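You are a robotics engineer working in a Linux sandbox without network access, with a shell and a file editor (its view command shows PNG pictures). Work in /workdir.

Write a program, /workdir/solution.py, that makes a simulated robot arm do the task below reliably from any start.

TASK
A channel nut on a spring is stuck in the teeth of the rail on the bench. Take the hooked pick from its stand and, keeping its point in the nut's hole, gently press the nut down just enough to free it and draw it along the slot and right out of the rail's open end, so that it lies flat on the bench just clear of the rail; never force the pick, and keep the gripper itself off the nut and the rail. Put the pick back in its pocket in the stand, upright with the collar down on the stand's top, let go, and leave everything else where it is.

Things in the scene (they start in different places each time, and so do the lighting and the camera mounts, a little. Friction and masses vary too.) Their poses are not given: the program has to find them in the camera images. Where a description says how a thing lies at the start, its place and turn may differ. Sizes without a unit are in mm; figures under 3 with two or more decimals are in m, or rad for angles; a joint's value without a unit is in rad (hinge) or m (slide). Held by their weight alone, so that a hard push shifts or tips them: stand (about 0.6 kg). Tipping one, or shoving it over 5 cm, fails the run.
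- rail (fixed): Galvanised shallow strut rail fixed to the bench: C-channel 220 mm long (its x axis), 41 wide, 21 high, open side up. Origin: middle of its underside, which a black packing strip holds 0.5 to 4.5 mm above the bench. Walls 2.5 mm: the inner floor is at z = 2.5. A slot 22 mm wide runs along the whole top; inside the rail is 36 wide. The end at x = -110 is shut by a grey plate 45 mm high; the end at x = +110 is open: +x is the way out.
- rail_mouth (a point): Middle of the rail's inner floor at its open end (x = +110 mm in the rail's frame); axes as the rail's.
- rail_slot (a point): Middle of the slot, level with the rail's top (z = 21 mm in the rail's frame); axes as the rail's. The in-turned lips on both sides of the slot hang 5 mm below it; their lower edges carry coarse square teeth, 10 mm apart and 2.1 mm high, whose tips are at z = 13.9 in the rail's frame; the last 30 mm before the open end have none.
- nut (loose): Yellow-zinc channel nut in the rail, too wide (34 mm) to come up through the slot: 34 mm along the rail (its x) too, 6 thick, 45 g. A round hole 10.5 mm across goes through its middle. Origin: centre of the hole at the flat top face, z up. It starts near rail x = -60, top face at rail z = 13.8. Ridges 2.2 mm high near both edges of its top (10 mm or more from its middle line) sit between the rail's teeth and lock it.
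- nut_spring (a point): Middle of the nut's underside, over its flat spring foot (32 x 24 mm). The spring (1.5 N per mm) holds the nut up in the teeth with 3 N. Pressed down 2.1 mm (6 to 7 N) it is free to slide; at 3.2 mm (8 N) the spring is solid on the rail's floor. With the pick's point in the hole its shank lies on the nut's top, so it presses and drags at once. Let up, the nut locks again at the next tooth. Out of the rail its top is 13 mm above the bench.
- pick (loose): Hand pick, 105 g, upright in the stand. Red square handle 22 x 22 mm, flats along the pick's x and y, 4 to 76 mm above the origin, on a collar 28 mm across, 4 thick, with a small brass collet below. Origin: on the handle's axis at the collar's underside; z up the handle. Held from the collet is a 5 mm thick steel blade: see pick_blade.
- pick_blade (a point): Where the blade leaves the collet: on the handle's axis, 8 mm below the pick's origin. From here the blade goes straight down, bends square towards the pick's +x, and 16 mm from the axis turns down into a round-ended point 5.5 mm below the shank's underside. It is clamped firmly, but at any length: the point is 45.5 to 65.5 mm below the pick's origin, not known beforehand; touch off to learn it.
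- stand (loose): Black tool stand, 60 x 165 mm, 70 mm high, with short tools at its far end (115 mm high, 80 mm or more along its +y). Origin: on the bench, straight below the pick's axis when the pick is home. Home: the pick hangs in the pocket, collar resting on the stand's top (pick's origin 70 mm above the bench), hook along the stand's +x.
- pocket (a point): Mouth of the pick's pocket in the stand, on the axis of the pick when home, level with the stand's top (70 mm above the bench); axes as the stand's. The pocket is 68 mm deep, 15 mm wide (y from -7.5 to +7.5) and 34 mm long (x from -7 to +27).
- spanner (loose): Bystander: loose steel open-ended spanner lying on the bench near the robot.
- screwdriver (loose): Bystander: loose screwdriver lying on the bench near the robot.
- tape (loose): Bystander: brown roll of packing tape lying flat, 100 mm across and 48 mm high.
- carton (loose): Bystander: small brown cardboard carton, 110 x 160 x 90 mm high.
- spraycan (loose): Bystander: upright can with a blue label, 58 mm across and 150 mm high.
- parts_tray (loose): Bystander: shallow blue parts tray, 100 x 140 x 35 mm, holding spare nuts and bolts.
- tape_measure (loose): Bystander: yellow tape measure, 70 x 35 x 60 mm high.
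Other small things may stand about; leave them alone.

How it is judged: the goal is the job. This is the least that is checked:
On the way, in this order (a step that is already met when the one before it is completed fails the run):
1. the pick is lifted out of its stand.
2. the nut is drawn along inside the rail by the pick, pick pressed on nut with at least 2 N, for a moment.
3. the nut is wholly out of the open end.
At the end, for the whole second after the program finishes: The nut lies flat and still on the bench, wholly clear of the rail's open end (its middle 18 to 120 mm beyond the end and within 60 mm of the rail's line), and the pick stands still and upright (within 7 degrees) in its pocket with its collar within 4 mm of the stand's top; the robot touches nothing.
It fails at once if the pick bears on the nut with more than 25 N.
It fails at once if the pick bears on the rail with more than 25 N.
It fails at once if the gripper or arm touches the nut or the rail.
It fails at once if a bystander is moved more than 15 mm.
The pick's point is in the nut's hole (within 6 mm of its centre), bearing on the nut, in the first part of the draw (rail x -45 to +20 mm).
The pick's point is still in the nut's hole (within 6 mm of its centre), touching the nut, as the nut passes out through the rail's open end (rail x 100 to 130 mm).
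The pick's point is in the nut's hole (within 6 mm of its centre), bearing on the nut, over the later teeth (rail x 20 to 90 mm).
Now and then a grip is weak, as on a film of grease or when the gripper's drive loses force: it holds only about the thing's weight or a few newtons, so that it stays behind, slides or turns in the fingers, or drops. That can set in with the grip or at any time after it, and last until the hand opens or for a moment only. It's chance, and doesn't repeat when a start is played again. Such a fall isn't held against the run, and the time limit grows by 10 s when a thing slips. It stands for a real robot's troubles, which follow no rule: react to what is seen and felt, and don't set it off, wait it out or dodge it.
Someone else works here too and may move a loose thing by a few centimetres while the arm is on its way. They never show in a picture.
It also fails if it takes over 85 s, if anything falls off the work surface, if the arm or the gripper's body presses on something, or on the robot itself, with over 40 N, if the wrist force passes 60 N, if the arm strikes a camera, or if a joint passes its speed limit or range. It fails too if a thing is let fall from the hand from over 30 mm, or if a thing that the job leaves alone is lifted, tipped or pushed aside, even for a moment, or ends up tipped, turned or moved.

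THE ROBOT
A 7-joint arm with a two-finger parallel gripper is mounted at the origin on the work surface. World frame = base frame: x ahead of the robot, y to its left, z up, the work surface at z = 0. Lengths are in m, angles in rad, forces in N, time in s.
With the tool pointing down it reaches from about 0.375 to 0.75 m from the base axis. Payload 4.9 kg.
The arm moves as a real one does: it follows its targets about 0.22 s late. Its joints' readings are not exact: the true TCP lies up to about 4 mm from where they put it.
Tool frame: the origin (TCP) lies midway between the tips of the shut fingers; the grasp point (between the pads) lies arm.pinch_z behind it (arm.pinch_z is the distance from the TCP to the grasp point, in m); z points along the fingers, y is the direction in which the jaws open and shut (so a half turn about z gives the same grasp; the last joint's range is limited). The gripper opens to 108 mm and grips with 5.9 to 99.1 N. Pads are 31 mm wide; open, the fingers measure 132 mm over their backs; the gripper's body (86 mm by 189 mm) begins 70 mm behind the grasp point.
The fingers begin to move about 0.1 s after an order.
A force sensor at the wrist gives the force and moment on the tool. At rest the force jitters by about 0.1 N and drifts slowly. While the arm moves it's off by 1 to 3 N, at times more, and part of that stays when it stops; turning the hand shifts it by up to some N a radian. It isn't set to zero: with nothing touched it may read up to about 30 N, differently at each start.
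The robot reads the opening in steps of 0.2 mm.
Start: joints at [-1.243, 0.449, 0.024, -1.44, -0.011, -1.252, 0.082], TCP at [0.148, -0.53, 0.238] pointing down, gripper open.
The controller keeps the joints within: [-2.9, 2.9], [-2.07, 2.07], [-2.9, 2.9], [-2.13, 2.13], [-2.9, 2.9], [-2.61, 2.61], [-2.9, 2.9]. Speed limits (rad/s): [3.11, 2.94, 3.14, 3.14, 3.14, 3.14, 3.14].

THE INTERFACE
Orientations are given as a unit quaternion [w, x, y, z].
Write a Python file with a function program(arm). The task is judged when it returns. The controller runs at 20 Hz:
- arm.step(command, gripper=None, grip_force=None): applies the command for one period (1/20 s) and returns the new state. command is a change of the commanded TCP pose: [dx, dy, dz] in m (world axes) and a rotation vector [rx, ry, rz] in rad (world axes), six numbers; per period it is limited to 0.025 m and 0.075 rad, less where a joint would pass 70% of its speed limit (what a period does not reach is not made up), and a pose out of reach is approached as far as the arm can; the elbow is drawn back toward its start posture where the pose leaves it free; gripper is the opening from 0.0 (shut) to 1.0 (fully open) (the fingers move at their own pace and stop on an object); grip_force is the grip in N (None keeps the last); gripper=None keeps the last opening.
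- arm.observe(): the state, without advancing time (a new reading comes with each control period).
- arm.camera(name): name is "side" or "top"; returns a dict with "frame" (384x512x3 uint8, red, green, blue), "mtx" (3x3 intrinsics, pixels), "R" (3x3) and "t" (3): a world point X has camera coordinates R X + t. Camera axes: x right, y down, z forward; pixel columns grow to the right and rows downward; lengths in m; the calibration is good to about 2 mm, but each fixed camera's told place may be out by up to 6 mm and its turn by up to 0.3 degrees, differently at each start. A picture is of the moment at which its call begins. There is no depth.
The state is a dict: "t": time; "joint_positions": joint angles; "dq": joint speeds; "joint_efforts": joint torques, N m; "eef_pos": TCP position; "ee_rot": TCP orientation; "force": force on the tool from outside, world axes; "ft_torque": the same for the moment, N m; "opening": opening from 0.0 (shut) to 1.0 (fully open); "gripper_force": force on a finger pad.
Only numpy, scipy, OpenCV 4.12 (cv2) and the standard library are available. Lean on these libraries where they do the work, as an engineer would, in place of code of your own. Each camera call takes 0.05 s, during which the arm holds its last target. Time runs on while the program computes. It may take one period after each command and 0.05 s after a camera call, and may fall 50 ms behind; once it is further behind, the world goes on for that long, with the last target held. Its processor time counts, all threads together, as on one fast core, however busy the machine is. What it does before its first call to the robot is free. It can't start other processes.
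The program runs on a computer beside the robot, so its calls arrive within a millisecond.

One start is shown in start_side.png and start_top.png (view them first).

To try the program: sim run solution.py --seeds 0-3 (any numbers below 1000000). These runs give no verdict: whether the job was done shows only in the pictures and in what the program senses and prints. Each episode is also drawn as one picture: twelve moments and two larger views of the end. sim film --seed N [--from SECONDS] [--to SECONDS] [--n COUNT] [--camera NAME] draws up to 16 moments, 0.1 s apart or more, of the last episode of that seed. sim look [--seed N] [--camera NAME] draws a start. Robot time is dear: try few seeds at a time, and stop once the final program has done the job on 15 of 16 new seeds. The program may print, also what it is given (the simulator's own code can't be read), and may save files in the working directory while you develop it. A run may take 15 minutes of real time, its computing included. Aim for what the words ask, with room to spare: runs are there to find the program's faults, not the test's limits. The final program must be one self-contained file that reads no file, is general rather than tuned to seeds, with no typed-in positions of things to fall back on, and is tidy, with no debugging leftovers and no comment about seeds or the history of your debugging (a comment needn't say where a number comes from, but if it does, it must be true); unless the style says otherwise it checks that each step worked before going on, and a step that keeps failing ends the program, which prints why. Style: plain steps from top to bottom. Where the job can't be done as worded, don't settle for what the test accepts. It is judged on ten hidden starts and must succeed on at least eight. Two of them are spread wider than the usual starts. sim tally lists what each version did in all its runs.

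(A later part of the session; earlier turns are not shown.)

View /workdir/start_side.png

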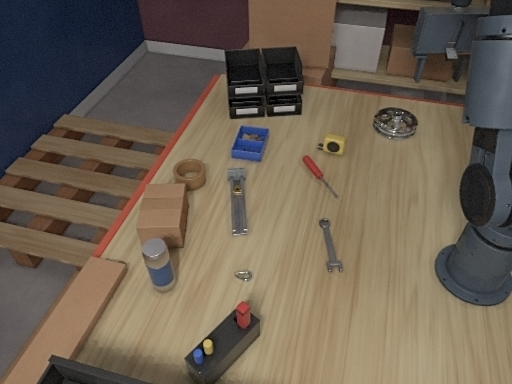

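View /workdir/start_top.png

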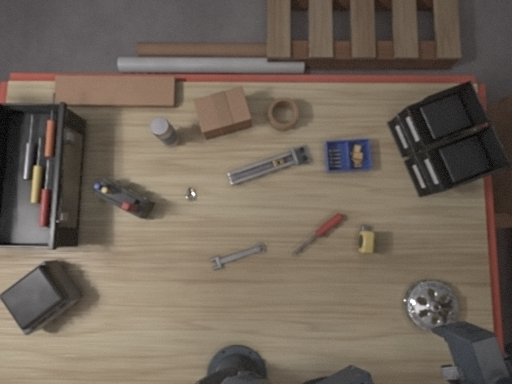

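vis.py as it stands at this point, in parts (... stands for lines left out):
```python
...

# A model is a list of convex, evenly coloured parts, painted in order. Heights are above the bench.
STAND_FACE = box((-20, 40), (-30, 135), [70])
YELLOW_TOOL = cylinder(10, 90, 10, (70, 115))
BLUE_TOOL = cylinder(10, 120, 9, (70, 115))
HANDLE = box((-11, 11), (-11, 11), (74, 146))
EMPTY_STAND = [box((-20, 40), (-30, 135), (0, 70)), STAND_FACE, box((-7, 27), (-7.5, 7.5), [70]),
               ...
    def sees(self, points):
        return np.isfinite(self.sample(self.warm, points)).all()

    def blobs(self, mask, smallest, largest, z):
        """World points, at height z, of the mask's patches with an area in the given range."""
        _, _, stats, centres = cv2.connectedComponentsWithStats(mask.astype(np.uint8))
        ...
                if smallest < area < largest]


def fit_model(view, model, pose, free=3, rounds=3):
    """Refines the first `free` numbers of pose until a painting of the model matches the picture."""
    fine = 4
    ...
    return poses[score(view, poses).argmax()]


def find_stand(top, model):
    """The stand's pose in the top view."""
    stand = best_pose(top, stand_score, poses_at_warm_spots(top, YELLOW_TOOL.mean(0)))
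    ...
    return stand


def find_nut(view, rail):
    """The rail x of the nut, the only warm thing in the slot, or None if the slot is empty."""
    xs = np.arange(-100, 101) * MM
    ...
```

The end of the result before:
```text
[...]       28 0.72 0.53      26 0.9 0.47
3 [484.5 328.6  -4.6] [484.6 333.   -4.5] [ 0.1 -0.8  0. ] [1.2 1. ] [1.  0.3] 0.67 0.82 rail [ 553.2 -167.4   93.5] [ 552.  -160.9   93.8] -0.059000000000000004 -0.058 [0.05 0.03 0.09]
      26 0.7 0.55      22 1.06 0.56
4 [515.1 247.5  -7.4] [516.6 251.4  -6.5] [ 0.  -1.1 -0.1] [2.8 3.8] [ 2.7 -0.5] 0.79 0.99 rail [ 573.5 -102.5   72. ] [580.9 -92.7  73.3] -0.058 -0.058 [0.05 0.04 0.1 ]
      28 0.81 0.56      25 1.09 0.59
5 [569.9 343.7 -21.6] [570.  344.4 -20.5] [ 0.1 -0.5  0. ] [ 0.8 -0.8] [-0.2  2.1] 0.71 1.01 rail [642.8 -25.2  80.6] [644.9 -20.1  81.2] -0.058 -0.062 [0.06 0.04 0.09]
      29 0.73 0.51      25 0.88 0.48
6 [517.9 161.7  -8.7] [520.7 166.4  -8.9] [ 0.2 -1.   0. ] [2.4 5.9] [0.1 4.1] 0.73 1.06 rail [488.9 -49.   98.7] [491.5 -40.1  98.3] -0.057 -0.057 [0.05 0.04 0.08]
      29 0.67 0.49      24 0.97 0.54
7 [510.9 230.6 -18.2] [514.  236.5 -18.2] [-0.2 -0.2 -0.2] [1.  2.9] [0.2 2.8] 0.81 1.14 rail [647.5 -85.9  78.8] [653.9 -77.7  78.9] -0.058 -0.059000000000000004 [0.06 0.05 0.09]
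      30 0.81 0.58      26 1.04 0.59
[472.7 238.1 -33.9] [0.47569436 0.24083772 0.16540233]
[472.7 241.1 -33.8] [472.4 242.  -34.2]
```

View /workdir/pics/a.png

View /workdir/pics/b.png

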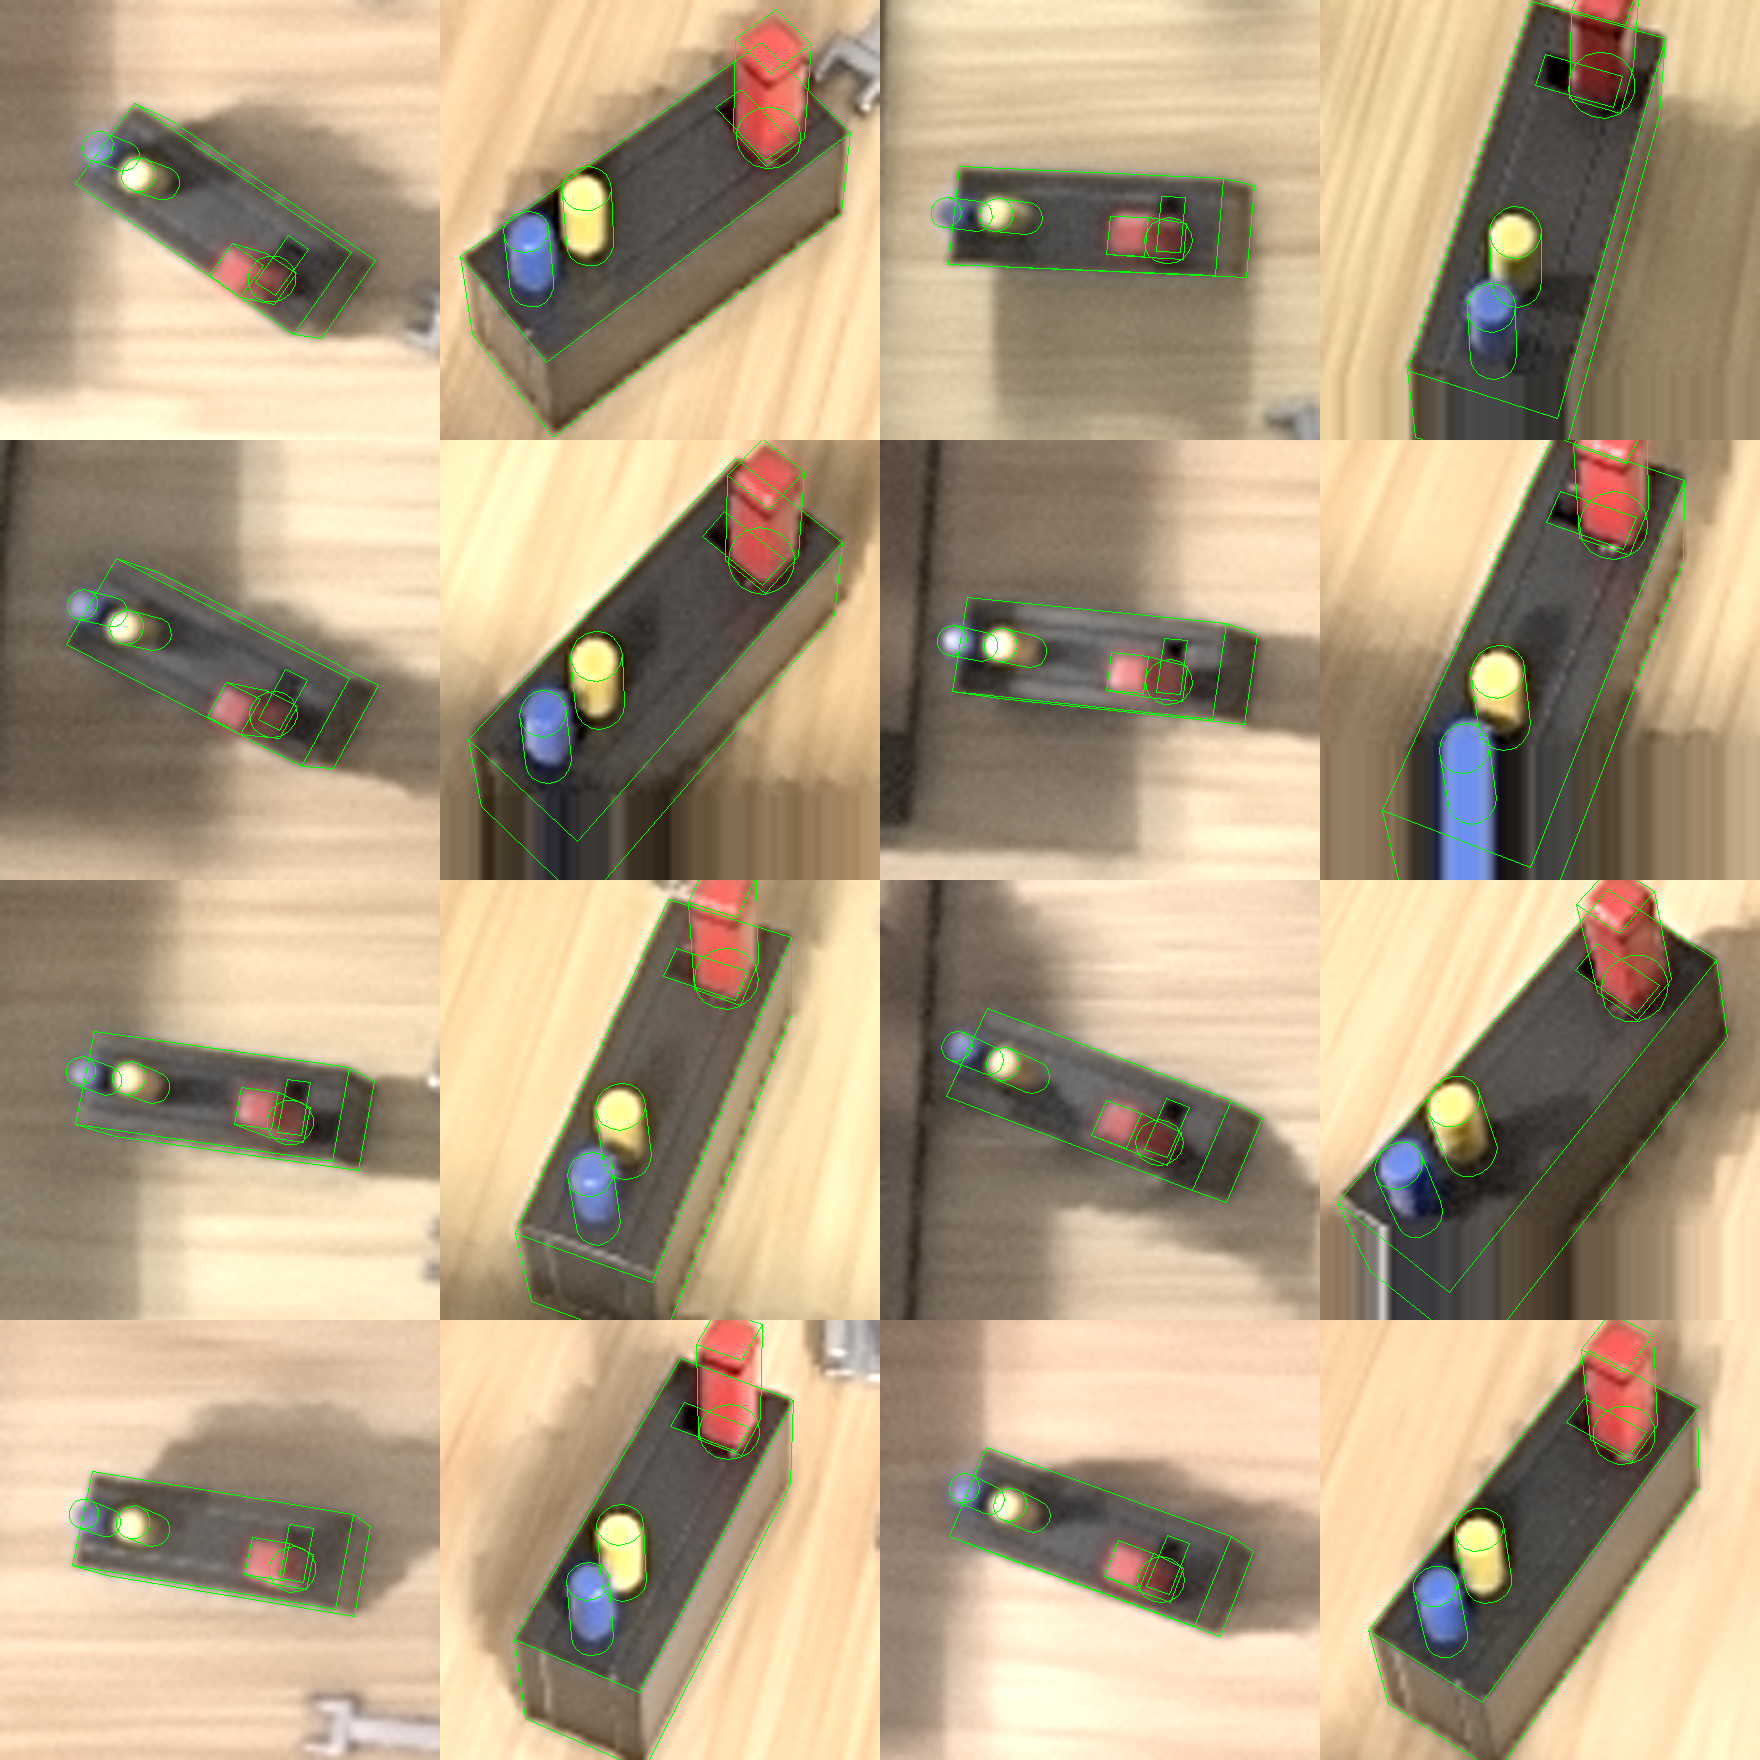

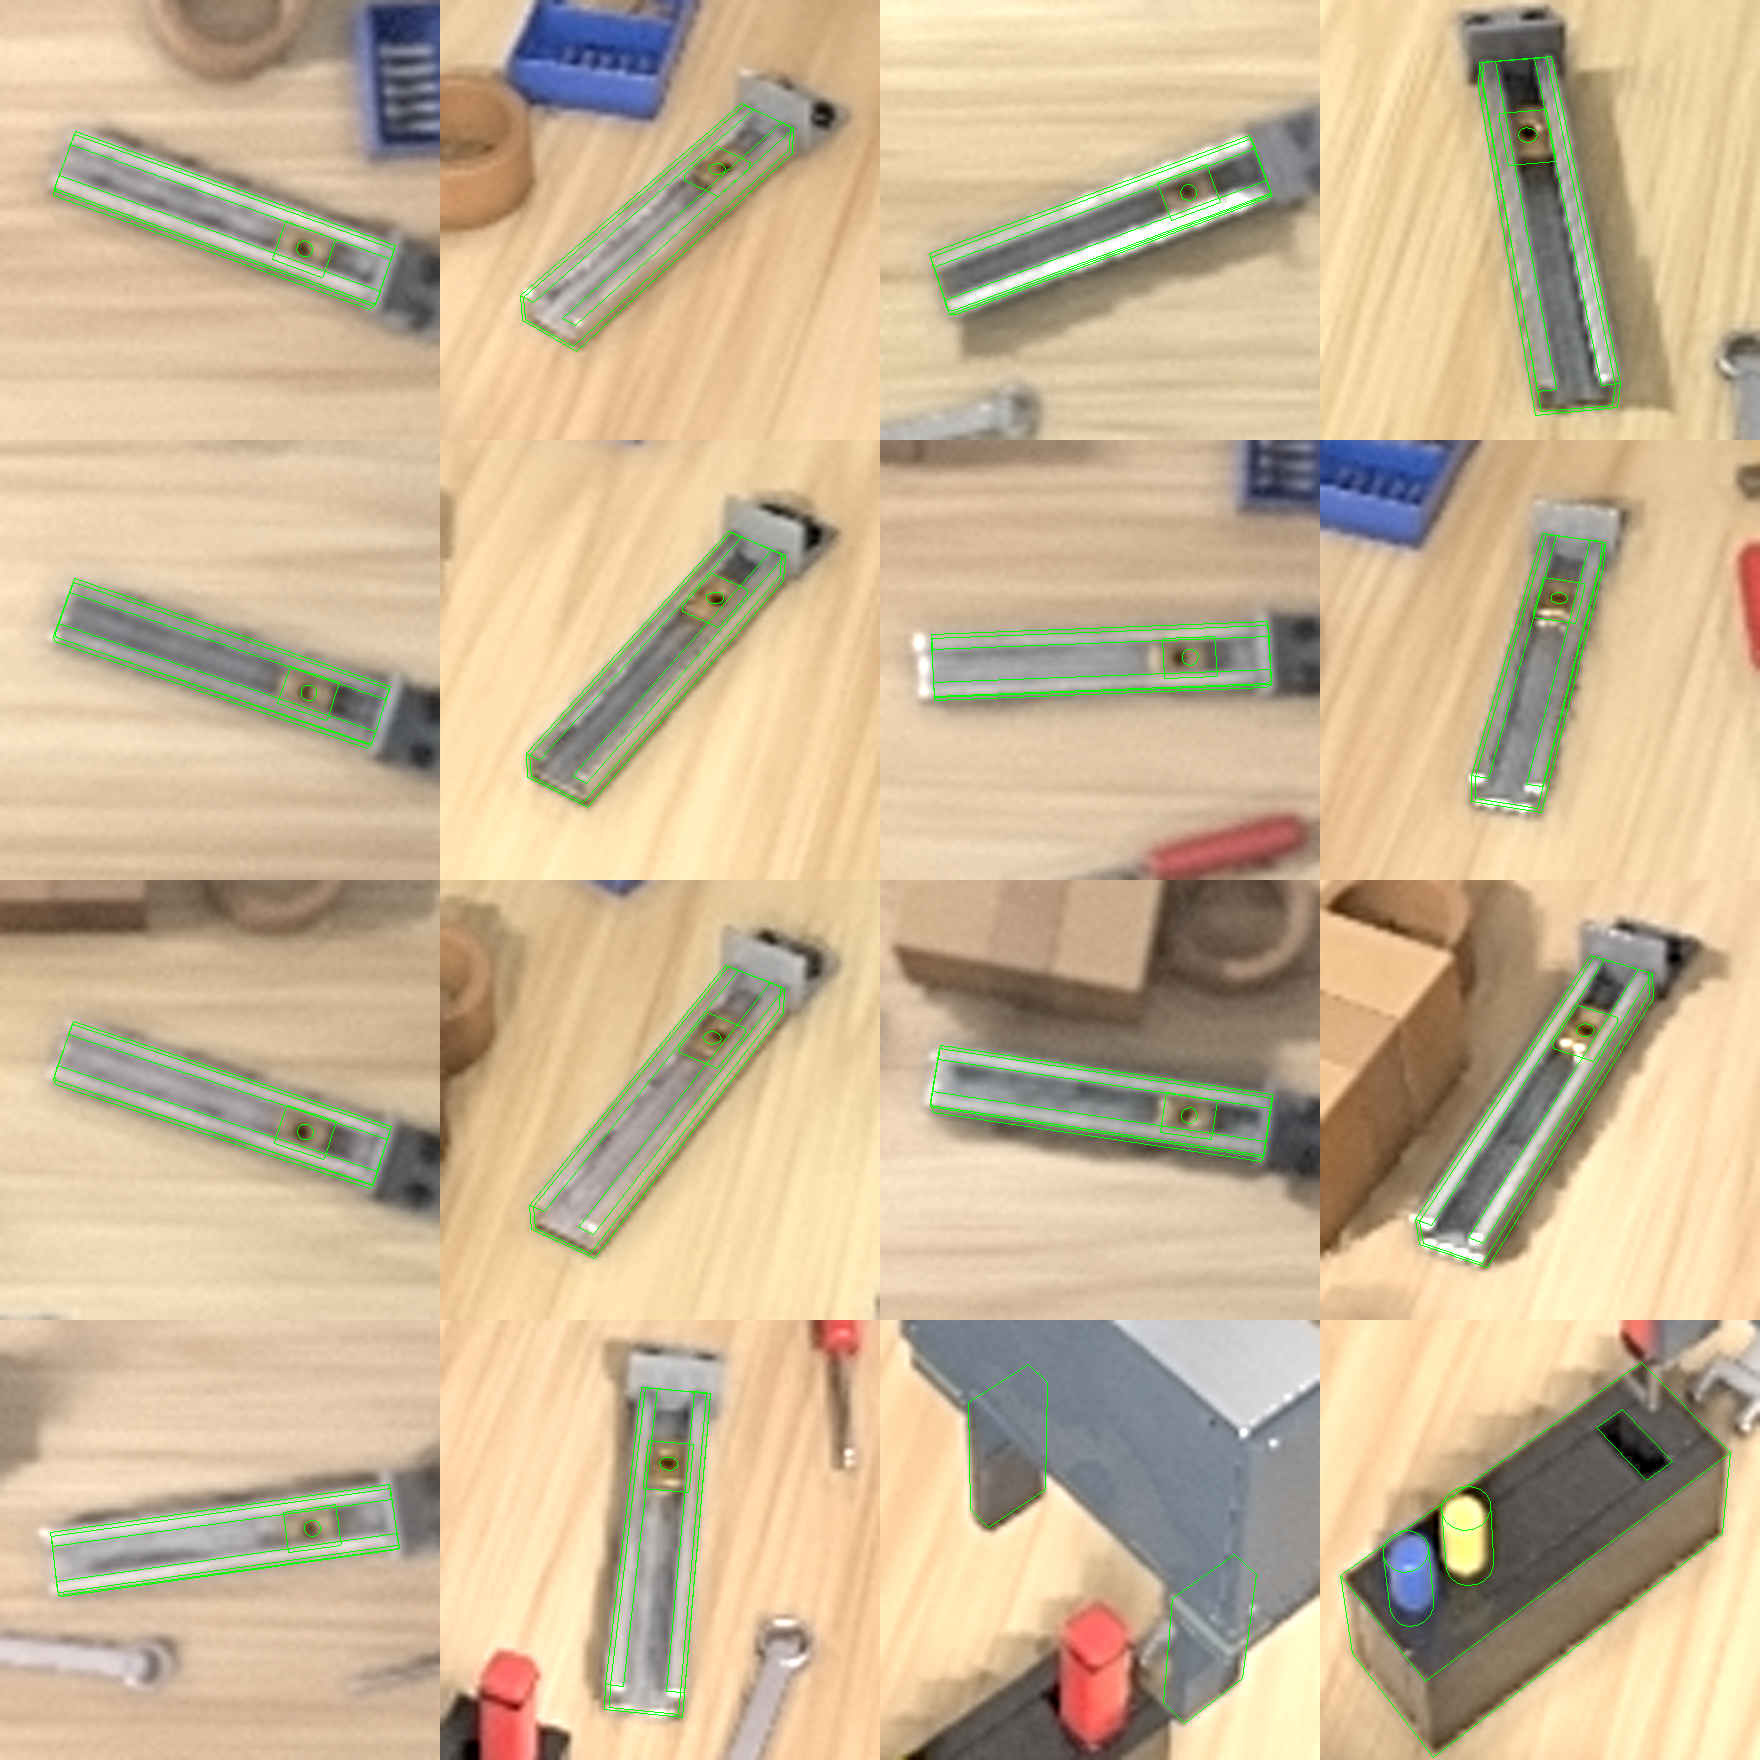

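```bash
cd /workdir; python3 - <<'E'
s=open('vis.py').read()
s=s.replace("cylinder(10, 90, 10, (70, 115))","cylinder(10, 90, 9, (76, 115))").replace("cylinder(10, 120, 9, (70, 115))","cylinder(10, 120, 9, (76, 115))")
a=s.index('def find_stand(');b=s.index('def find_nut')
s=s[:a]+'''def handle_redness(view, stands):
    """Over 0.25 where the pick's handle stands above the pocket."""
    return np.nan_to_num(view.sample(view.red, place(stands, [[0, 0, 0.11], [0, 0, 0.135]]))).mean(-1)


def find_stand(top):
    """The pose of the stand with the pick in it."""
    def score(view, poses):
        return stand_score(view, poses) + 2 * handle_redness(view, poses).clip(0, 0.3)

    stand = best_pose(top, score, poses_at_warm_spots(top, YELLOW_TOOL.mean(0)))
    stand = fit_model(top, FULL_STAND, best_pose(top, score, poses_around(stand, 10 * MM, 6)))
    if score(top, stand) < 0.9:
        raise Failed("I cannot see the stand with the pick in it")
    return stand


def find_stand_near(view, model, last):
    """The stand's pose within a few centimetres of where it last was, or None if it does not show."""
    stand = best_pose(view, stand_score, poses_around(last, 60 * MM, 21))
    return fit_model(view, model, stand) if stand_score(view, stand) > 0.55 else None


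'''+s[b:]
a=s.index('    def blobs(');b=s.index('def fit_model')
s=s[:a].rstrip()+'\n\n\n'+s[b:]
s+='''

class Cameras:
    """Both cameras, with the shifts that bring what they see into line with the arm's readings."""

    def __init__(self, arm):
        self.arm = arm
        self.shift = {"top": np.zeros(2), "side": np.zeros(2)}

    def look(self, name):
        return View([self.arm.camera(name) for _ in range(2)], self.shift[name])


# ---------------------------------------------------------------- moving and feeling

TICK = 0.05
JAWS = 108 * MM
GRIP = 80.0
LEVER = 0.26             # from the wrist sensor down to the pick's point
HOOK = 16 * MM           # from the handle's axis to the point
HOLD = 19 * MM           # from the collar's underside up to the fingertips
BLADE_MIN, BLADE_MAX = 45.5 * MM, 65.5 * MM
STAND_TOP = 70 * MM
HOVER = 175 * MM
CARRY = 250 * MM


class Hand:
    """The gripper, always pointing down. yaw is the heading of the jaws, and so of the held pick's hook."""

    def __init__(self, arm):
        self.arm = arm
        self.state = arm.observe()
        self.target = self.position
        self.turn = Rotation.from_quat(np.roll(self.state["ee_rot"], -1))
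        jaws = self.turn.apply([0, 1, 0])
        self.yaw = np.arctan2(jaws[1], jaws[0])
        self.holding = False
        self.zero = self.wrench

    @property
    def position(self):
        return np.array(self.state["eef_pos"])

    @property
    def gap(self):
        return self.state["opening"] * JAWS

    @property
    def wrench(self):
        return np.array([self.state["force"], self.state["ft_torque"]])

    @property
    def load(self):
        """Force on the pick's point. The sideways part comes from the moment, which is less noisy."""
        force, moment = self.wrench - self.zero
        upward = force[2] * UP
        return np.cross(UP, moment - np.cross(HOOK * heading(self.yaw), upward)) / LEVER + upward

    def step(self, target=None, yaw=None, **fingers):
        target = self.target if target is None else np.array(target)
        self.yaw = self.yaw if yaw is None else yaw
        turn = Rotation.from_euler("xz", [np.pi, self.yaw + np.pi / 2])
        self.state = self.arm.step([*(target - self.target), *(turn * self.turn.inv()).as_rotvec()], **fingers)
        self.target, self.turn = target, turn
        if self.holding and self.gap < 15 * MM:
            self.holding = False
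            raise Failed("the pick slid out of the fingers")

    def wait(self, seconds):
        for _ in range(round(seconds / TICK)):
            self.step()

    def tare(self):
        readings = []
        for _ in range(4):
            self.step()
            readings.append(self.wrench)
        self.zero = np.mean(readings, 0)

    def fingers(self, gap, force=GRIP):
        self.step(gripper=gap / JAWS, grip_force=force)

    def move(self, goal, yaw=None, speed=0.3, settle=0.35, limit=None):
        """Eases to goal, on long trips in an arc about the base. Returns False if the force passed limit."""
        start, start_yaw = self.target, self.yaw
        swing = wrap(np.arctan2(goal[1], goal[0]) - np.arctan2(start[1], start[0]))
        swing = swing if abs(swing) > 0.3 else 0.0
        shift = Rotation.from_rotvec(-swing * UP).apply(goal) - start
        turn = 0.0 if yaw is None else wrap(yaw - start_yaw - swing) + swing
        length = np.hypot(np.linalg.norm(shift), swing * max(np.hypot(*start[:2]), np.hypot(*goal[:2])))
        seconds = max(length / speed, abs(turn) / 0.9, 2.2 * np.sqrt(length), TICK)
        for u in np.linspace(0, 1, int(np.ceil(seconds / TICK)) + 1)[1:]:
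            u = u * u * (3 - 2 * u)
            self.step(Rotation.from_rotvec(u * swing * UP).apply(start + u * shift), start_yaw + u * turn)
            if limit and abs(self.load[2]) > limit:
                self.step(self.position - 3 * MM * shift / np.linalg.norm(shift))
                self.wait(0.4)
                return False
        self.wait(settle)
        return True

    def move_z(self, z, **how):
        return self.move([*self.target[:2], z], **how)

    def touch(self, direction, reach, force, speed=12 * MM, back=3 * MM):
        """Creeps along direction until something stiff pushes back with force, and draws back from it.

        Returns where the TCP was at first contact, or None if nothing was felt within reach."""
        start = self.target
        felt = [-self.load @ direction] * 3
        for travel in np.arange(speed * TICK, reach + 0.3 * speed, speed * TICK):
            self.step(start + min(travel, reach) * direction)
            felt.append(-self.load @ direction)
            rise = felt[-1] - np.median(felt[-14:-3])
            if rise > force:
                contact = self.position - direction * rise * (GIVE @ abs(direction))
                self.step(start + ((contact - start) @ direction - back) * direction)
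                self.wait(0.3)
                return contact
        return None


GIVE = np.array([0.2, 0.2, 0.08]) * MM   # how far the held pick yields to a newton


# ---------------------------------------------------------------- the steps

def above(pose, z):
    return np.array([pose[0], pose[1], z])


def survey(hand, cameras):
    """Finds the stand, the rail and the nut, and lines the cameras up with the arm by looking at the fingers."""
    top, side = cameras.look("top"), cameras.look("side")
    stand = find_stand(top)
    rail, nut_x = find_rail(top)
    side_rail = fit_model(side, rail_model(nut_x), best_pose(side, rail_score, poses_around(rail, 15 * MM, 0)))
    side_stand = find_stand_near(side, FULL_STAND, stand)

    sight = above(stand, 0) - side.eye
    facing = np.arctan2(sight[1], sight[0]) + np.pi / 2
    hand.move(above(stand, HOVER + 30 * MM), facing, settle=0)
    hand.move_z(HOVER, settle=0.5)
    fingers = np.array([*hand.position[:2], hand.yaw])
    shift = (fingers - fit_model(cameras.look("side"), fingers_model(hand.position[2]), fingers, free=2, rounds=4))[:2]
    if np.linalg.norm(shift) > 20 * MM:
        raise Failed("I cannot see my fingers where they should be")
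    between = side_rail - rail if side_stand is None else side_stand - stand
    cameras.shift = {"side": shift, "top": shift + between[:2]}
    stand[:2] += cameras.shift["top"]
    rail[:2] += cameras.shift["top"]
    side_rail[:2] += shift
    DBG('shift', shift*1e3, cameras.shift['top']*1e3, 'rail diff', (rail-side_rail)*[1e3,1e3,57.3])
    return stand, (rail + side_rail) / 2, nut_x


def hover_over_stand(hand, cameras, stand, model, height):
    """Goes to above the pocket and looks again, as the stand may have been moved. Returns its pose."""
    for _ in range(4):
        hand.move(above(stand, height), stand[2])
        seen = find_stand_near(cameras.look("side"), model, stand)
        if seen is None:
            raise Failed("lost the stand")
        DBG('stand', (seen-stand)*[1e3,1e3,57.3])
        moved, stand = np.linalg.norm((seen - stand)[:2]), seen
        if moved < 4 * MM:
            return stand
    raise Failed("the stand does not keep still")


def take_pick(hand, cameras, stand):
    hand.fingers(60 * MM)
    stand = hover_over_stand(hand, cameras, stand, FULL_STAND, HOVER)
    hand.tare()
    if not hand.move(above(stand, STAND_TOP + HOLD), stand[2], speed=0.08, limit=8):
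        raise Failed("the fingers met something on the way down to the pick")
    hand.fingers(0, 15)
    hand.wait(0.55)
    hand.fingers(0)
    hand.wait(0.2)
    if abs(hand.gap - 22 * MM) > 2 * MM:
        raise Failed("the fingers did not close flat on the handle")
    hand.holding = True
    hand.move_z(CARRY, speed=0.12, settle=0)
    return stand


def feel_slot(hand, rail_yaw, drop):
    """Touches the floor and both lips. Returns the TCP position that puts the point on the floor's middle line."""
    across = heading(rail_yaw + np.pi / 2)
    floor = hand.touch(-UP, drop, 2.5, speed=10 * MM, back=4.5 * MM)
    if floor is None:
        raise Failed("I did not feel the rail's floor")
    left = hand.touch(across, 16 * MM, 0.8, back=10 * MM)
    right = hand.touch(-across, 12 * MM, 0.8, back=8.5 * MM)
    if left is None or right is None:
        raise Failed("I did not feel the slot's lips")
    DBG('slot', floor*1e3, 'width', (left-right)@across*1e3, 'off', ((left+right)/2-floor)@across*1e3)
    return above((left + right) / 2, floor[2])


def draw_nut(hand, cameras, rail, nut_x):
    def tcp_over(x, z):
        return place(rail, [x + HOOK, 0, z])

    high = 7 * MM + BLADE_MAX + HOLD + 5 * MM
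    hand.move(tcp_over(75 * MM, CARRY), rail[2] + np.pi, settle=0)
    hand.move_z(high + 18.5 * MM)
    hand.tare()
    far = feel_slot(hand, rail[2], 55 * MM)
    hand.move(hand.target + (nut_x + 32 * MM - 75 * MM) * heading(rail[2]), speed=0.1)
    near = feel_slot(hand, rail[2], 8 * MM)
    along = (far - near) / np.linalg.norm(far - near)
    across = np.cross(UP, along)
    DBG('yaw err', np.degrees(np.arctan2(along[1],along[0])-rail[2]), 'slope', along[2]*100)
    hand.wait(0.15)
    edge = hand.touch(-along, 25 * MM, 0.8, speed=10 * MM)
    if edge is None:
        raise Failed("I did not feel the nut")
    hole = near + ((edge - near) @ along - 19.5 * MM) * along
    DBG('hole vs vision', (hole-tcp_over(nut_x,0))@heading(rail[2])*1e3)
    hand.move_z(hole[2] + 15 * MM, settle=0.1)
    hand.move(hole + 14 * MM * UP)
    hand.tare()
    hand.move(hole + 7.5 * MM * UP, speed=10 * MM, settle=0.25)
    DBG('in hole', hand.load)
    if hand.load[2] > 2:
        raise Failed("missed the hole")
    hand.move(hole + 2.4 * MM * UP, speed=8 * MM)
    DBG('pressed', hand.load)
    x, aside, lift, speed = nut_x, 0.0, 2.4 * MM, 0.0
    load = hand.load
    for tick in range(400):
        load += 0.5 * (hand.load - load)
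        press, drag = load[2], -load @ along
        if drag > 14:
            raise Failed("the nut sticks")
        if x < 105 * MM:
            lift += 0.2 * MM * (press - 7.3) * TICK
            wanted = 25 * MM
        else:
            lift += (0.2 * max(press - 7.3, 0) + 1.5 * min(press - 3, 0)) * MM * TICK
            wanted = 15 * MM
        wanted *= np.clip((10 - drag) / 4, 0, 1)
        speed = min(wanted, speed + 2 * MM)
        aside += 1.0 * MM * (load @ across) * TICK
        x += speed * TICK
        hand.step(hole + (x - nut_x) * along + aside * across + lift * UP)
        if tick % 4 == 0: TRACE(x*1e3, aside*1e3, lift*1e3, press, drag, load@across)
        if x > 152 * MM:
            break
    hand.wait(0.3)
    hand.move(hand.target - 2.5 * MM * along, settle=0.1)
    hand.move_z(hand.target[2] + 12 * MM, speed=20 * MM, settle=0)
    hand.move_z(CARRY, settle=0)
    return near[2] - 5 * MM


def put_back(hand, cameras, stand, length):
    hand.move(above(stand, CARRY), stand[2], settle=0)
    stand = hover_over_stand(hand, cameras, stand, EMPTY_STAND, STAND_TOP + length + 35 * MM)
    hand.move(above(stand, STAND_TOP + length + 6 * MM), stand[2])
    hand.tare()
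    if hand.touch(-UP, 20 * MM, 2.5, speed=15 * MM) is not None:
        raise Failed("missed pocket")
    hand.move_z(STAND_TOP + HOLD + 13 * MM, speed=0.05, limit=5, settle=0.1)
    seat = hand.touch(-UP, 35 * MM, 2.5, back=0.3 * MM)
    DBG('seat', (seat[2]-STAND_TOP-HOLD)*1e3, hand.load)
    hand.holding = False
    hand.fingers(60 * MM)
    hand.wait(0.5)
    hand.move_z(HOVER + 20 * MM)
    side = cameras.look("side")
    DBG('end', (find_stand_near(side, FULL_STAND, stand)-stand)*[1e3,1e3,57.3], handle_redness(side, stand))


def program(arm):
    hand, cameras = Hand(arm), Cameras(arm)
    try:
        stand, rail, nut_x = survey(hand, cameras)
        stand = take_pick(hand, cameras, stand)
        length = draw_nut(hand, cameras, rail, nut_x)
        put_back(hand, cameras, stand, length)
    except Failed as why:
        print("Stopped:", why)
'''
open('work.py','w').write(s)
E
cat > wrap.py <<'E'

import pickle
np.set_printoptions(suppress=True,precision=2,linewidth=200)
_L=dict(states=[],pics=[],trace=[],dbg=[]);_A=[]
def DBG(*a):
    print('%.1f'%_A[0].observe()['t'],*[round(float(x),2) if isinstance(x,(float,np.floating)) else x for x in a])
def TRACE(*a): _L['trace'].append([_A[0].observe()['t'],*a])
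class Proxy:
    def __init__(s,a): s.a=a;s.pinch_z=a.pinch_z
    def observe(s): return s.a.observe()
    def step(s,c,**k):
        k=FAULT(s.a.observe(),k)
        r=s.a.step(c,**k);_L['states'].append((c,k,r));return r
    def camera(s,n):
        r=s.a.camera(n);_L['pics'].append((n,s.a.observe(),r));return r
def FAULT(st,k): return k
_prog=program
def program(arm):
    _A.append(arm)
    try: _prog(Proxy(arm))
    finally:
        tag='%05d'%round(abs(_L['pics'][0][2]['t'][0])*1e5);print('log',tag)
        g=[(r['t'],r['gripper_force']) for c,k,r in _L['states'] if 15<r['opening']*108<30 and 0<r['gripper_force']<12]
        if len(g)>3: print('WEAK DRIVE',g[0],g[-1],len(g))
        pickle.dump(_L,open('/workdir/data/log_%s.pkl'%tag,'wb'))
E
cat work.py wrap.py > dbg.py; sim run dbg.py --seeds 0-2
cat > tr.py <<'E'
import pickle,sys,numpy as np
np.set_printoptions(suppress=True,precision=1,linewidth=200,threshold=10000)
for t in sys.argv[1:]: print(np.array(pickle.load(open(f'data/log_{t}.pkl','rb'))['trace']))
E
python3 tr.py 06540 04301 07768
```

```text
seed 0: ran (52.34 s, 0.54 s of it while the program computed)
  peaks (forces smoothed over 0.04 s; joint_speed as a share of its limit): {'wrist_N': 19.51, 'joint_speed': 0.34}
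  printed:
    5.0 shift [3.5  0.91] [-5.5   1.63] rail diff [ -5.43 -13.84  -0.7 ]
    6.5 stand [0.29 0.09 0.1 ]
    19.1 slot [ 676.18 -101.32   83.1 ] width 16.82 off -5.69
    24.0 slot [ 647.61 -195.2    83.1 ] width 16.78 off 0.24
    24.0 yaw err -0.11 slope -0.0
    26.8 hole vs vision -8.61
    29.0 in hole [0.02 0.02 0.25]
    30.0 pressed [-0.65  0.64  5.96]
    44.5 stand [-0.03  0.48 -0.12]
    49.2 seat 5.1 [0.03 0.04 0.15]
    51.0 end [-0.74 -0.13 -0.47] 0.53
    log 06540
seed 1: ran (53.13 s, 0.47 s of it while the program computed)
  peaks (forces smoothed over 0.04 s; joint_speed as a share of its limit): {'wrist_N': 18.17, 'joint_speed': 0.31}
  printed:
    5.0 shift [1.35 4.19] [ 5.03 -3.4 ] rail diff [ 1.87 -2.6  -0.36]
    5.9 stand [ 0.22 -0.13  0.23]
    19.8 slot [436.23 132.32  71.84] width 16.73 off -2.46
    24.8 slot [472.75  35.98  71.69] width 16.72 off -0.25
    24.8 yaw err 0.08 slope 0.14
    27.4 hole vs vision -7.13
    29.6 in hole [ 0.03 -0.    0.06]
    30.6 pressed [-0.99  0.87  6.62]
    45.2 stand [ 0. -0.  0.]
    50.0 seat 1.66 [ 0.12 -0.05  0.09]
    51.8 end [-0.63 -0.26 -0.36] 0.5
    log 04301
seed 2: ran (53.13 s, 0.48 s of it while the program computed)
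  peaks (forces smoothed over 0.04 s; joint_speed as a share of its limit): {'wrist_N': 16.94, 'joint_speed': 0.33}
  printed:
    5.0 shift [-6.2  -2.13] [-5.16  2.04] rail diff [-2.23 -4.57 -1.41]
    6.3 stand [ 0.37 -0.32  0.55]
    19.9 slot [613.56 -10.76  77.39] width 16.8 off -2.38
    24.8 slot [ 584.91 -110.71   77.32] width 16.71 off -0.31
    24.8 yaw err 0.16 slope 0.06
    27.1 hole vs vision -3.14
    29.3 in hole [ 0.    0.   -0.01]
    30.3 pressed [-0.48  1.03  6.35]
    45.2 stand [ 0.1   0.62 -0.12]
    50.0 seat 1.15 [ 0.01 -0.    0.05]
    51.8 end [-0.55 -0.41 -0.19] 0.5
    log 07768
seed 0 drawn, picture: /workdir/pics/film_12_0.png
seed 1 drawn, picture: /workdir/pics/film_12_1.png
seed 2 drawn, picture: /workdir/pics/film_12_2.png
3 run
[[ 30.  -54.9   0.    2.4   6.   -0.4   0.8]
 [ 30.2 -53.5   0.2   2.3   6.2  -0.1   0.8]
 [ 30.4 -50.5   0.3   2.3   6.2   0.9   0.4]
 [ 30.6 -45.9   0.3   2.3   6.6   1.3   0. ]
 [ 30.8 -40.9   0.3   2.2   6.5   1.4   0. ]
 [ 31.  -35.9   0.3   2.2   6.7   1.4  -0. ]
 [ 31.2 -30.9   0.3   2.2   6.4   1.4  -0.1]
 [ 31.4 -25.9   0.3   2.1   6.5   1.4  -0. ]
 [ 31.6 -20.9   0.3   2.1   7.1   1.4   0.1]
 [ 31.8 -15.9   0.3   2.1   6.8   1.4   0. ]
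 [ 32.  -10.9   0.3   2.1   6.7   1.5  -0. ]
 [ 32.2  -5.9   0.3   2.1   7.3   1.4   0. ]
 [ 32.4  -0.9   0.3   2.    6.8   1.4   0. ]
 [ 32.6   4.1   0.3   2.    7.    1.5   0. ]
 [ 32.8   9.1   0.3   2.    7.3   1.4   0. ]
 [ 33.   14.1   0.3   2.    6.9   1.4   0. ]
 [ 33.2  19.1   0.3   2.    7.    1.4   0. ]
 [ 33.4  24.1   0.3   2.    7.2   1.4  -0. ]
 [ 33.6  29.1   0.3   2.    7.    1.5   0. ]
 [ 33.8  34.1   0.4   2.    6.8   1.5   0. ]
 [ 34.   39.1   0.4   2.    7.5   1.4   0. ]
 [ 34.2  44.1   0.4   2.    7.    1.5   0. ]
 [ 34.4  49.1   0.4   2.    7.    1.5  -0. ]
 [ 34.6  54.1   0.4   1.9   7.2   1.5  -0. ]
 [ 34.8  59.1   0.4   1.9   7.4   1.4  -0. ]
 [ 35.   64.1   0.4   1.9   6.8   1.5   0. ]
 [ 35.2  69.1   0.4   1.9   6.8   1.5   0. ]
 [ 35.4  74.1   0.4   1.9   7.5   1.5   0. ]
 [ 35.6  79.1   0.4   1.9   7.2   1.5   0. ]
 [ 35.8  84.1   0.4   1.9   6.8   1.5   0. ]
 [ 36.   89.1   0.4   1.9   7.3   1.5   0. ]
 [ 36.2  94.1   0.4   1.9   7.1   1.5  -0. ]
 [ 36.4  99.1   0.4   1.9   6.9   1.5   0. ]
 [ 36.6 104.1   0.4   1.9   7.    1.5   0. ]
 [ 36.8 107.6   0.4   1.9   7.1   1.5   0. ]
 [ 37.  110.6   0.4   1.9   7.1   1.5   0. ]
 [ 37.2 113.6   0.4   1.9   7.    1.4   0. ]
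 [ 37.4 116.6   0.4   1.9   7.3   1.2  -0. ]
 [ 37.6 119.6   0.4   1.9   5.6   0.4  -0. ]
 [ 37.8 122.6   0.4   1.9   4.3   0.3  -0.1]
 [ 38.  125.6   0.4   1.9   4.1   0.7   0. ]
 [ 38.2 128.6   0.4   1.9   4.5   1.    0. ]
 [ 38.4 131.6   0.4   1.9   4.3   1.1  -0. ]
 [ 38.6 134.6   0.4   1.9   4.2   1.1  -0. ]
 [ 38.8 137.6   0.4   1.9   3.6   1.1  -0. ]
 [ 39.  140.6   0.3   1.8   2.9   1.   -0.1]
 [ 39.2 143.6   0.3   1.8   2.8   1.    0. ]
 [ 39.4 146.6   0.3   1.7   2.8   1.    0. ]
 [ 39.6 149.6   0.3   1.7   2.9   1.    0. ]
 [ 39.8 152.6   0.3   1.7   3.1   1.   -0. ]]
[[ 30.7 -59.9   0.    2.4   6.6  -1.2   0.6]
 [ 30.9 -58.5   0.2   2.4   6.6  -1.    0.6]
 [ 31.1 -55.5   0.2   2.3   6.8   0.5   0.2]
 [ 31.3 -50.9   0.2   2.3   8.2   1.4   0.1]
 [ 31.5 -45.9   0.3   2.4   8.7   1.7   0.2]
 [ 31.7 -40.9   0.3   2.4   7.5   1.6   0.1]
 [ 31.9 -35.9   0.3   2.4   7.6   1.5   0.1]
 [ 32.1 -30.9   0.3   2.4   7.1   1.5   0.1]
 [ 32.3 -25.9   0.3   2.4   7.1   1.5   0.1]
 [ 32.5 -20.9   0.4   2.4   7.1   1.5   0.1]
 [ 32.7 -15.9   0.4   2.4   6.9   1.5   0.1]
 [ 32.9 -10.9   0.4   2.4   7.7   1.5   0.1]
 [ 33.1  -5.9   0.4   2.4   7.7   1.5   0.1]
 [ 33.3  -0.9   0.4   2.4   7.8   1.5   0.1]
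 [ 33.5   4.1   0.5   2.4   7.2   1.5   0.1]
 [ 33.7   9.1   0.5   2.4   7.2   1.5   0.1]
 [ 33.9  14.1   0.5   2.4   7.2   1.5   0.1]
 [ 34.1  19.1   0.5   2.4   7.1   1.5   0.1]
 [ 34.3  24.1   0.5   2.4   7.3   1.5   0.1]
 [ 34.5  29.1   0.5   2.4   7.    1.5   0.1]
 [ 34.7  34.1   0.6   2.4   7.4   1.5   0.1]
 [ 34.9  39.1   0.6   2.4   7.    1.5   0.1]
 [ 35.1  44.1   0.6   2.4   7.1   1.5   0.1]
 [ 35.3  49.1   0.6   2.4   7.    1.5   0.1]
 [ 35.5  54.1   0.7   2.4   7.4   1.5   0.1]
 [ 35.7  59.1   0.7   2.4   7.4   1.5   0.1]
 [ 35.9  64.1   0.7   2.4   7.3   1.5   0.1]
 [ 36.1  69.1   0.7   2.4   7.4   1.5   0.1]
 [ 36.3  74.1   0.7   2.4   7.    1.5   0.1]
 [ 36.5  79.1   0.7   2.4   7.4   1.5   0.1]
 [ 36.7  84.1   0.8   2.4   7.2   1.5   0.1]
 [ 36.9  89.1   0.8   2.4   6.7   1.5   0.1]
 [ 37.1  94.1   0.8   2.4   7.3   1.5   0.1]
 [ 37.3  99.1   0.8   2.4   7.1   1.5   0.1]
 [ 37.5 104.1   0.8   2.3   7.4   1.5   0.1]
 [ 37.7 107.6   0.9   2.3   7.2   1.5   0.1]
 [ 37.9 110.6   0.9   2.3   7.1   1.2   0.1]
 [ 38.1 113.6   0.9   2.3   6.5   0.6   0. ]
 [ 38.3 116.6   0.9   2.3   4.7   0.5   0. ]
 [ 38.5 119.6   0.9   2.3   3.3   0.6   0. ]
 [ 38.7 122.6   0.9   2.1   1.7   0.7  -0. ]
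 [ 38.9 125.6   0.9   1.7   1.7   0.7  -0. ]
 [ 39.1 128.6   0.9   1.4   2.2   0.8   0.1]
 [ 39.3 131.6   0.9   1.4   3.2   0.9   0.1]
 [ 39.5 134.6   0.9   1.4   3.3   1.    0.1]
 [ 39.7 137.6   0.9   1.4   2.7   0.9   0. ]
 [ 39.9 140.6   0.9   1.3   2.7   0.9   0.1]
 [ 40.1 143.6   1.    1.2   2.5   1.    0.1]
 [ 40.3 146.6   1.    1.1   3.    1.    0. ]
 [ 40.5 149.6   1.    1.1   3.    1.    0. ]
 [ 40.7 152.6   1.    1.    2.7   1.1   0. ]]
[[ 30.4 -60.9   0.    2.4   6.4  -0.8   0.8]
 [ 30.6 -59.5   0.2   2.4   6.3  -0.6   0.7]
 [ 30.8 -56.5   0.3   2.3   6.4   0.7   0.3]
 [ 31.  -51.9   0.3   2.3   6.3   1.    0. ]
 [ 31.2 -46.9   0.3   2.2   6.3   1.1  -0. ]
 [ 31.4 -41.9   0.3   2.2   6.8   1.1   0.1]
 [ 31.6 -36.9   0.3   2.2   6.6   1.1   0.1]
 [ 31.8 -31.9   0.4   2.2   6.9   1.1   0.1]
 [ 32.  -26.9   0.4   2.1   6.5   1.1   0.1]
 [ 32.2 -21.9   0.4   2.1   6.7   1.1   0.1]
 [ 32.4 -16.9   0.4   2.1   7.1   1.1   0.1]
 [ 32.6 -11.9   0.4   2.1   7.    1.1   0.1]
 [ 32.8  -6.9   0.4   2.    6.8   1.1   0.1]
 [ 33.   -1.9   0.4   2.    6.6   1.1   0.1]
 [ 33.2   3.1   0.5   2.    6.7   1.1   0.1]
 [ 33.4   8.1   0.5   2.    6.8   1.1   0.1]
 [ 33.6  13.1   0.5   2.    7.2   1.1   0.1]
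 [ 33.8  18.1   0.5   2.    6.8   1.1   0.1]
 [ 34.   23.1   0.5   1.9   6.8   1.1   0.1]
 [ 34.2  28.1   0.5   1.9   7.5   1.1   0.1]
 [ 34.4  33.1   0.6   1.9   7.5   1.1   0.1]
 [ 34.6  38.1   0.6   1.9   6.9   1.2   0.1]
 [ 34.8  43.1   0.6   1.9   6.4   1.2   0.1]
 [ 35.   48.1   0.6   1.9   7.2   1.1   0.1]
 [ 35.2  53.1   0.6   1.9   6.7   1.2   0.1]
 [ 35.4  58.1   0.6   1.9   7.    1.2   0.1]
 [ 35.6  63.1   0.7   1.8   7.1   1.2   0.1]
 [ 35.8  68.1   0.7   1.8   6.7   1.2   0.1]
 [ 36.   73.1   0.7   1.8   6.9   1.2   0.1]
 [ 36.2  78.1   0.7   1.8   6.9   1.2   0.1]
 [ 36.4  83.1   0.7   1.8   7.2   1.1   0.1]
 [ 36.6  88.1   0.7   1.8   7.4   1.2   0.1]
 [ 36.8  93.1   0.8   1.8   7.4   1.1   0.1]
 [ 37.   98.1   0.8   1.8   6.9   1.2   0.1]
 [ 37.2 103.1   0.8   1.8   7.1   1.2   0.1]
 [ 37.4 107.1   0.8   1.8   7.2   1.2   0.1]
 [ 37.6 110.1   0.8   1.8   7.1   0.9   0.1]
 [ 37.8 113.1   0.8   1.8   6.1   0.1   0.1]
 [ 38.  116.1   0.8   1.8   5.2  -0.   -0. ]
 [ 38.2 119.1   0.8   1.8   3.    0.1  -0. ]
 [ 38.4 122.1   0.8   1.5   1.8   0.1   0. ]
 [ 38.6 125.1   0.8   0.8   0.3   0.2  -0. ]
 [ 38.8 128.1   0.8   0.1   1.2   0.3   0. ]
 [ 39.  131.1   0.8  -0.3   2.2   0.5   0. ]
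 [ 39.2 134.1   0.8  -0.5   2.5   0.6   0. ]
 [ 39.4 137.1   0.8  -0.9   1.4   0.5   0. ]
 [ 39.6 140.1   0.8  -1.3   1.7   0.5   0. ]
 [ 39.8 143.1   0.9  -1.6   2.2   0.7   0.1]
 [ 40.  146.1   0.9  -1.7   2.8   0.8   0. ]
 [ 40.2 149.1   0.9  -1.7   3.    0.8   0. ]
 [ 40.4 152.1   0.9  -1.7   3.    0.9   0. ]]
```

View /workdir/pics/film_12_0.png

```bash
cd /workdir; cat > pk.py <<'E'
import pickle,sys,numpy as np
from scipy.signal import find_peaks
np.set_printoptions(suppress=True,precision=2,linewidth=200,threshold=10000)
for t in sys.argv[1:]:
    S=[r for c,k,r in pickle.load(open(f'data/log_{t}.pkl','rb'))['states']]
    F=np.array([s['force'] for s in S]);T=np.array([s['t'] for s in S]);M=np.array([s['ft_torque'] for s in S]);m=(T>14)&(T<28)
    F-=np.median(F[m],0);M-=np.median(M[m],0);n=np.linalg.norm(F,axis=1)
    print(t,[(round(T[i],1).item(),F[i].round(1).tolist()) for i in find_peaks(n,height=3.5,prominence=3,distance=10)[0]])
    k=m&(np.linalg.norm(F[:,:2],axis=1)>2)&(abs(F[:,2])<2);print(' lever',np.median(np.linalg.norm(M[k,:2],axis=1)/np.linalg.norm(F[k,:2],axis=1)))
    i=n.argmax()
    for j in range(i-5,i+6):print('  ',S[j]['eef_pos']*1e3,F[j])
E
python3 pk.py 06540 04301 07768
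```

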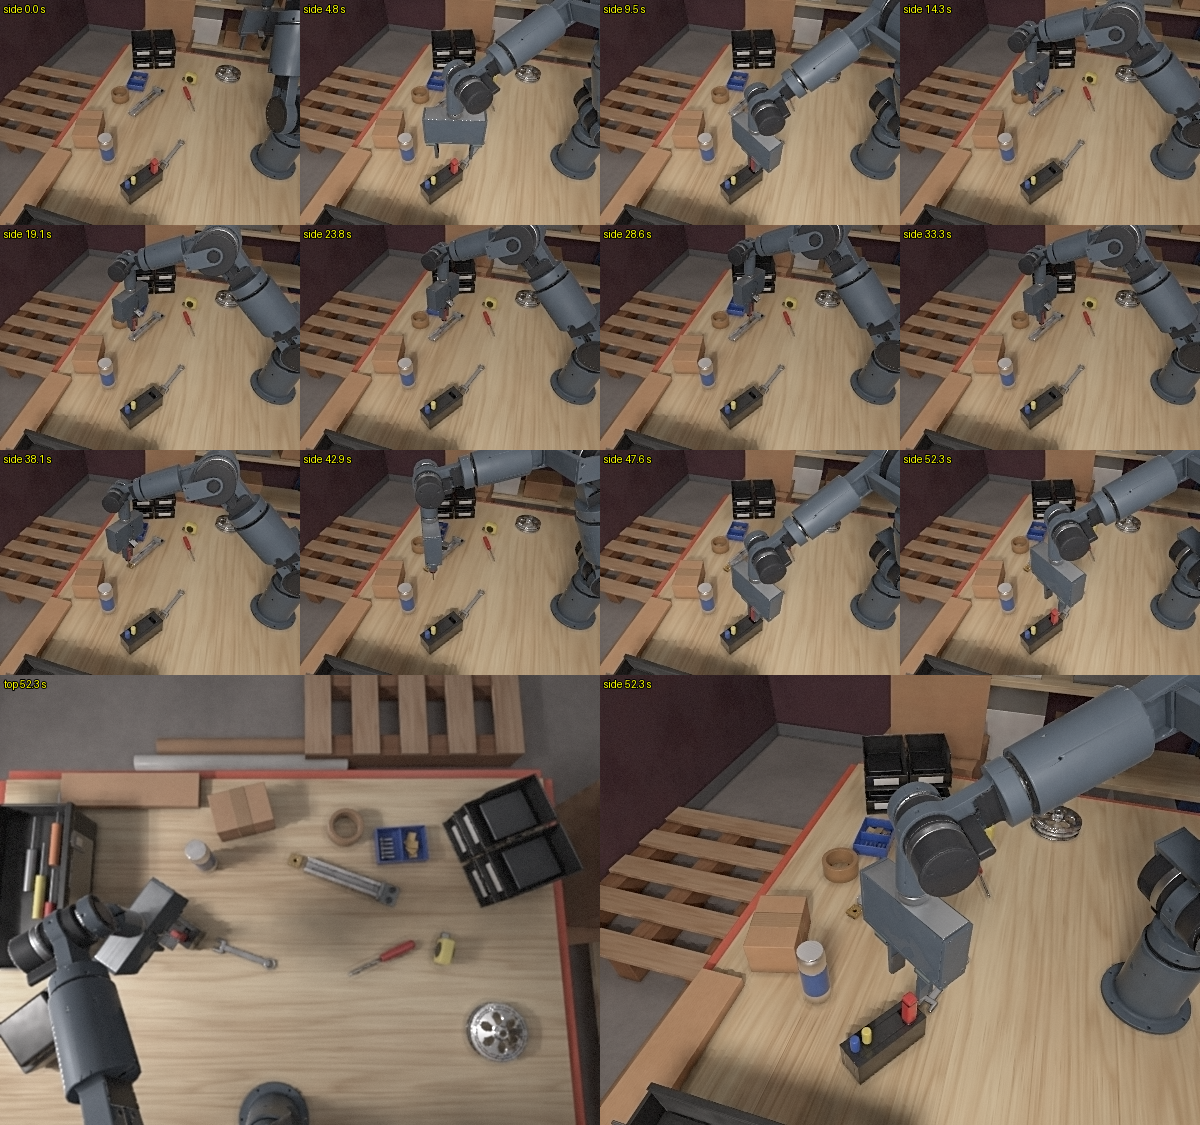

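```text
06540 [(1.6, [0.8, 0.1, 4.2]), (3.0, [-0.0, -4.1, 1.6]), (11.4, [-0.1, -3.3, -3.7]), (16.9, [-0.7, 1.0, 7.6]), (21.2, [-0.1, 1.0, 7.3]), (34.0, [-0.9, -1.7, 7.9]), (42.8, [4.2, 1.3, -1.8]), (48.9, [-2.8, 0.3, 24.1])]
 lever 0.04809005797195109
   [476.31 242.94  94.84] [ 0.19 -1.7   0.04]
   [476.31 242.94  94.24] [ 0.13 -1.27  0.31]
   [476.3  242.94  93.64] [ 0.02 -1.25 -0.01]
   [476.3  242.94  93.04] [-0.33 -0.74 -0.25]
   [476.3  242.94  92.44] [-0.31 -0.94  0.18]
   [476.33 242.92  92.18] [-2.82  0.31 24.12]
   [476.34 242.94  92.19] [-3.93 -0.89 20.87]
   [476.32 242.93  92.2 ] [-2.59 -0.39 18.94]
   [476.31 242.95  92.24] [-1.49 -0.89 10.7 ]
   [476.28 242.93  92.29] [ 0.54 -0.7   1.67]
   [475.94 242.77  92.37] [-0.54 -0.3   0.34]
04301 [(2.2, [4.0, 2.6, 0.3]), (2.7, [1.4, -2.8, 3.3]), (3.5, [-4.8, 1.1, -0.1]), (17.2, [-2.0, 1.6, 13.3]), (22.0, [-1.3, 1.3, 9.7]), (31.2, [0.7, -1.5, 9.0]), (43.6, [-3.7, 1.0, 0.5]), (49.7, [-3.8, -0.1, 21.6])]
 lever 0.257842348263125
   [441.74 310.29  91.84] [-0.71 -0.16  0.03]
   [441.74 310.29  91.24] [-0.37  0.03  0.27]
   [441.74 310.29  90.64] [-0.63  0.06  0.35]
   [441.74 310.29  90.04] [-1.01  0.28  0.07]
   [441.77 310.29  89.52] [-2.71 -0.31 14.66]
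   [441.77 310.28  89.48] [-3.76 -0.07 21.63]
   [441.76 310.28  89.49] [-2.99  0.17 19.14]
   [441.76 310.29  89.52] [-2.76 -0.26 14.18]
   [441.74 310.29  89.55] [-0.94  0.23  6.61]
   [441.71 310.26  89.58] [0.01 0.28 2.1 ]
   [441.39 310.04  89.59] [-0.71 -0.01  0.67]
07768 [(1.9, [0.1, -0.7, 4.1]), (10.9, [-1.9, 1.0, 2.8]), (17.3, [-1.1, 1.6, 10.0]), (22.1, [-0.1, 0.7, 7.9]), (36.5, [-0.5, -1.3, 8.1]), (41.0, [0.4, 0.8, 3.9]), (43.4, [1.1, 4.1, -2.2]), (49.7, [-3.2, 0.5, 20.5])]
 lever 0.27293587755563975
   [444.07 323.21  91.83] [-0.    0.03 -0.51]
   [444.08 323.21  91.23] [ 0.14 -0.3  -0.54]
   [444.07 323.21  90.63] [0.42 0.13 0.44]
   [444.07 323.21  90.03] [0.09 0.35 0.13]
   [444.08 323.2   89.44] [-1.47  0.76  8.81]
   [444.11 323.2   89.39] [-3.21  0.48 20.55]
   [444.1  323.2   89.41] [-2.38  0.6  17.28]
   [444.08 323.21  89.44] [-1.57  0.27 10.8 ]
   [444.08 323.21  89.47] [-0.62  0.49  5.6 ]
   [444.03 323.18  89.49] [-0.09  0.44  0.92]
   [443.76 322.98  89.54] [-0.03 -0.1   0.11]
```

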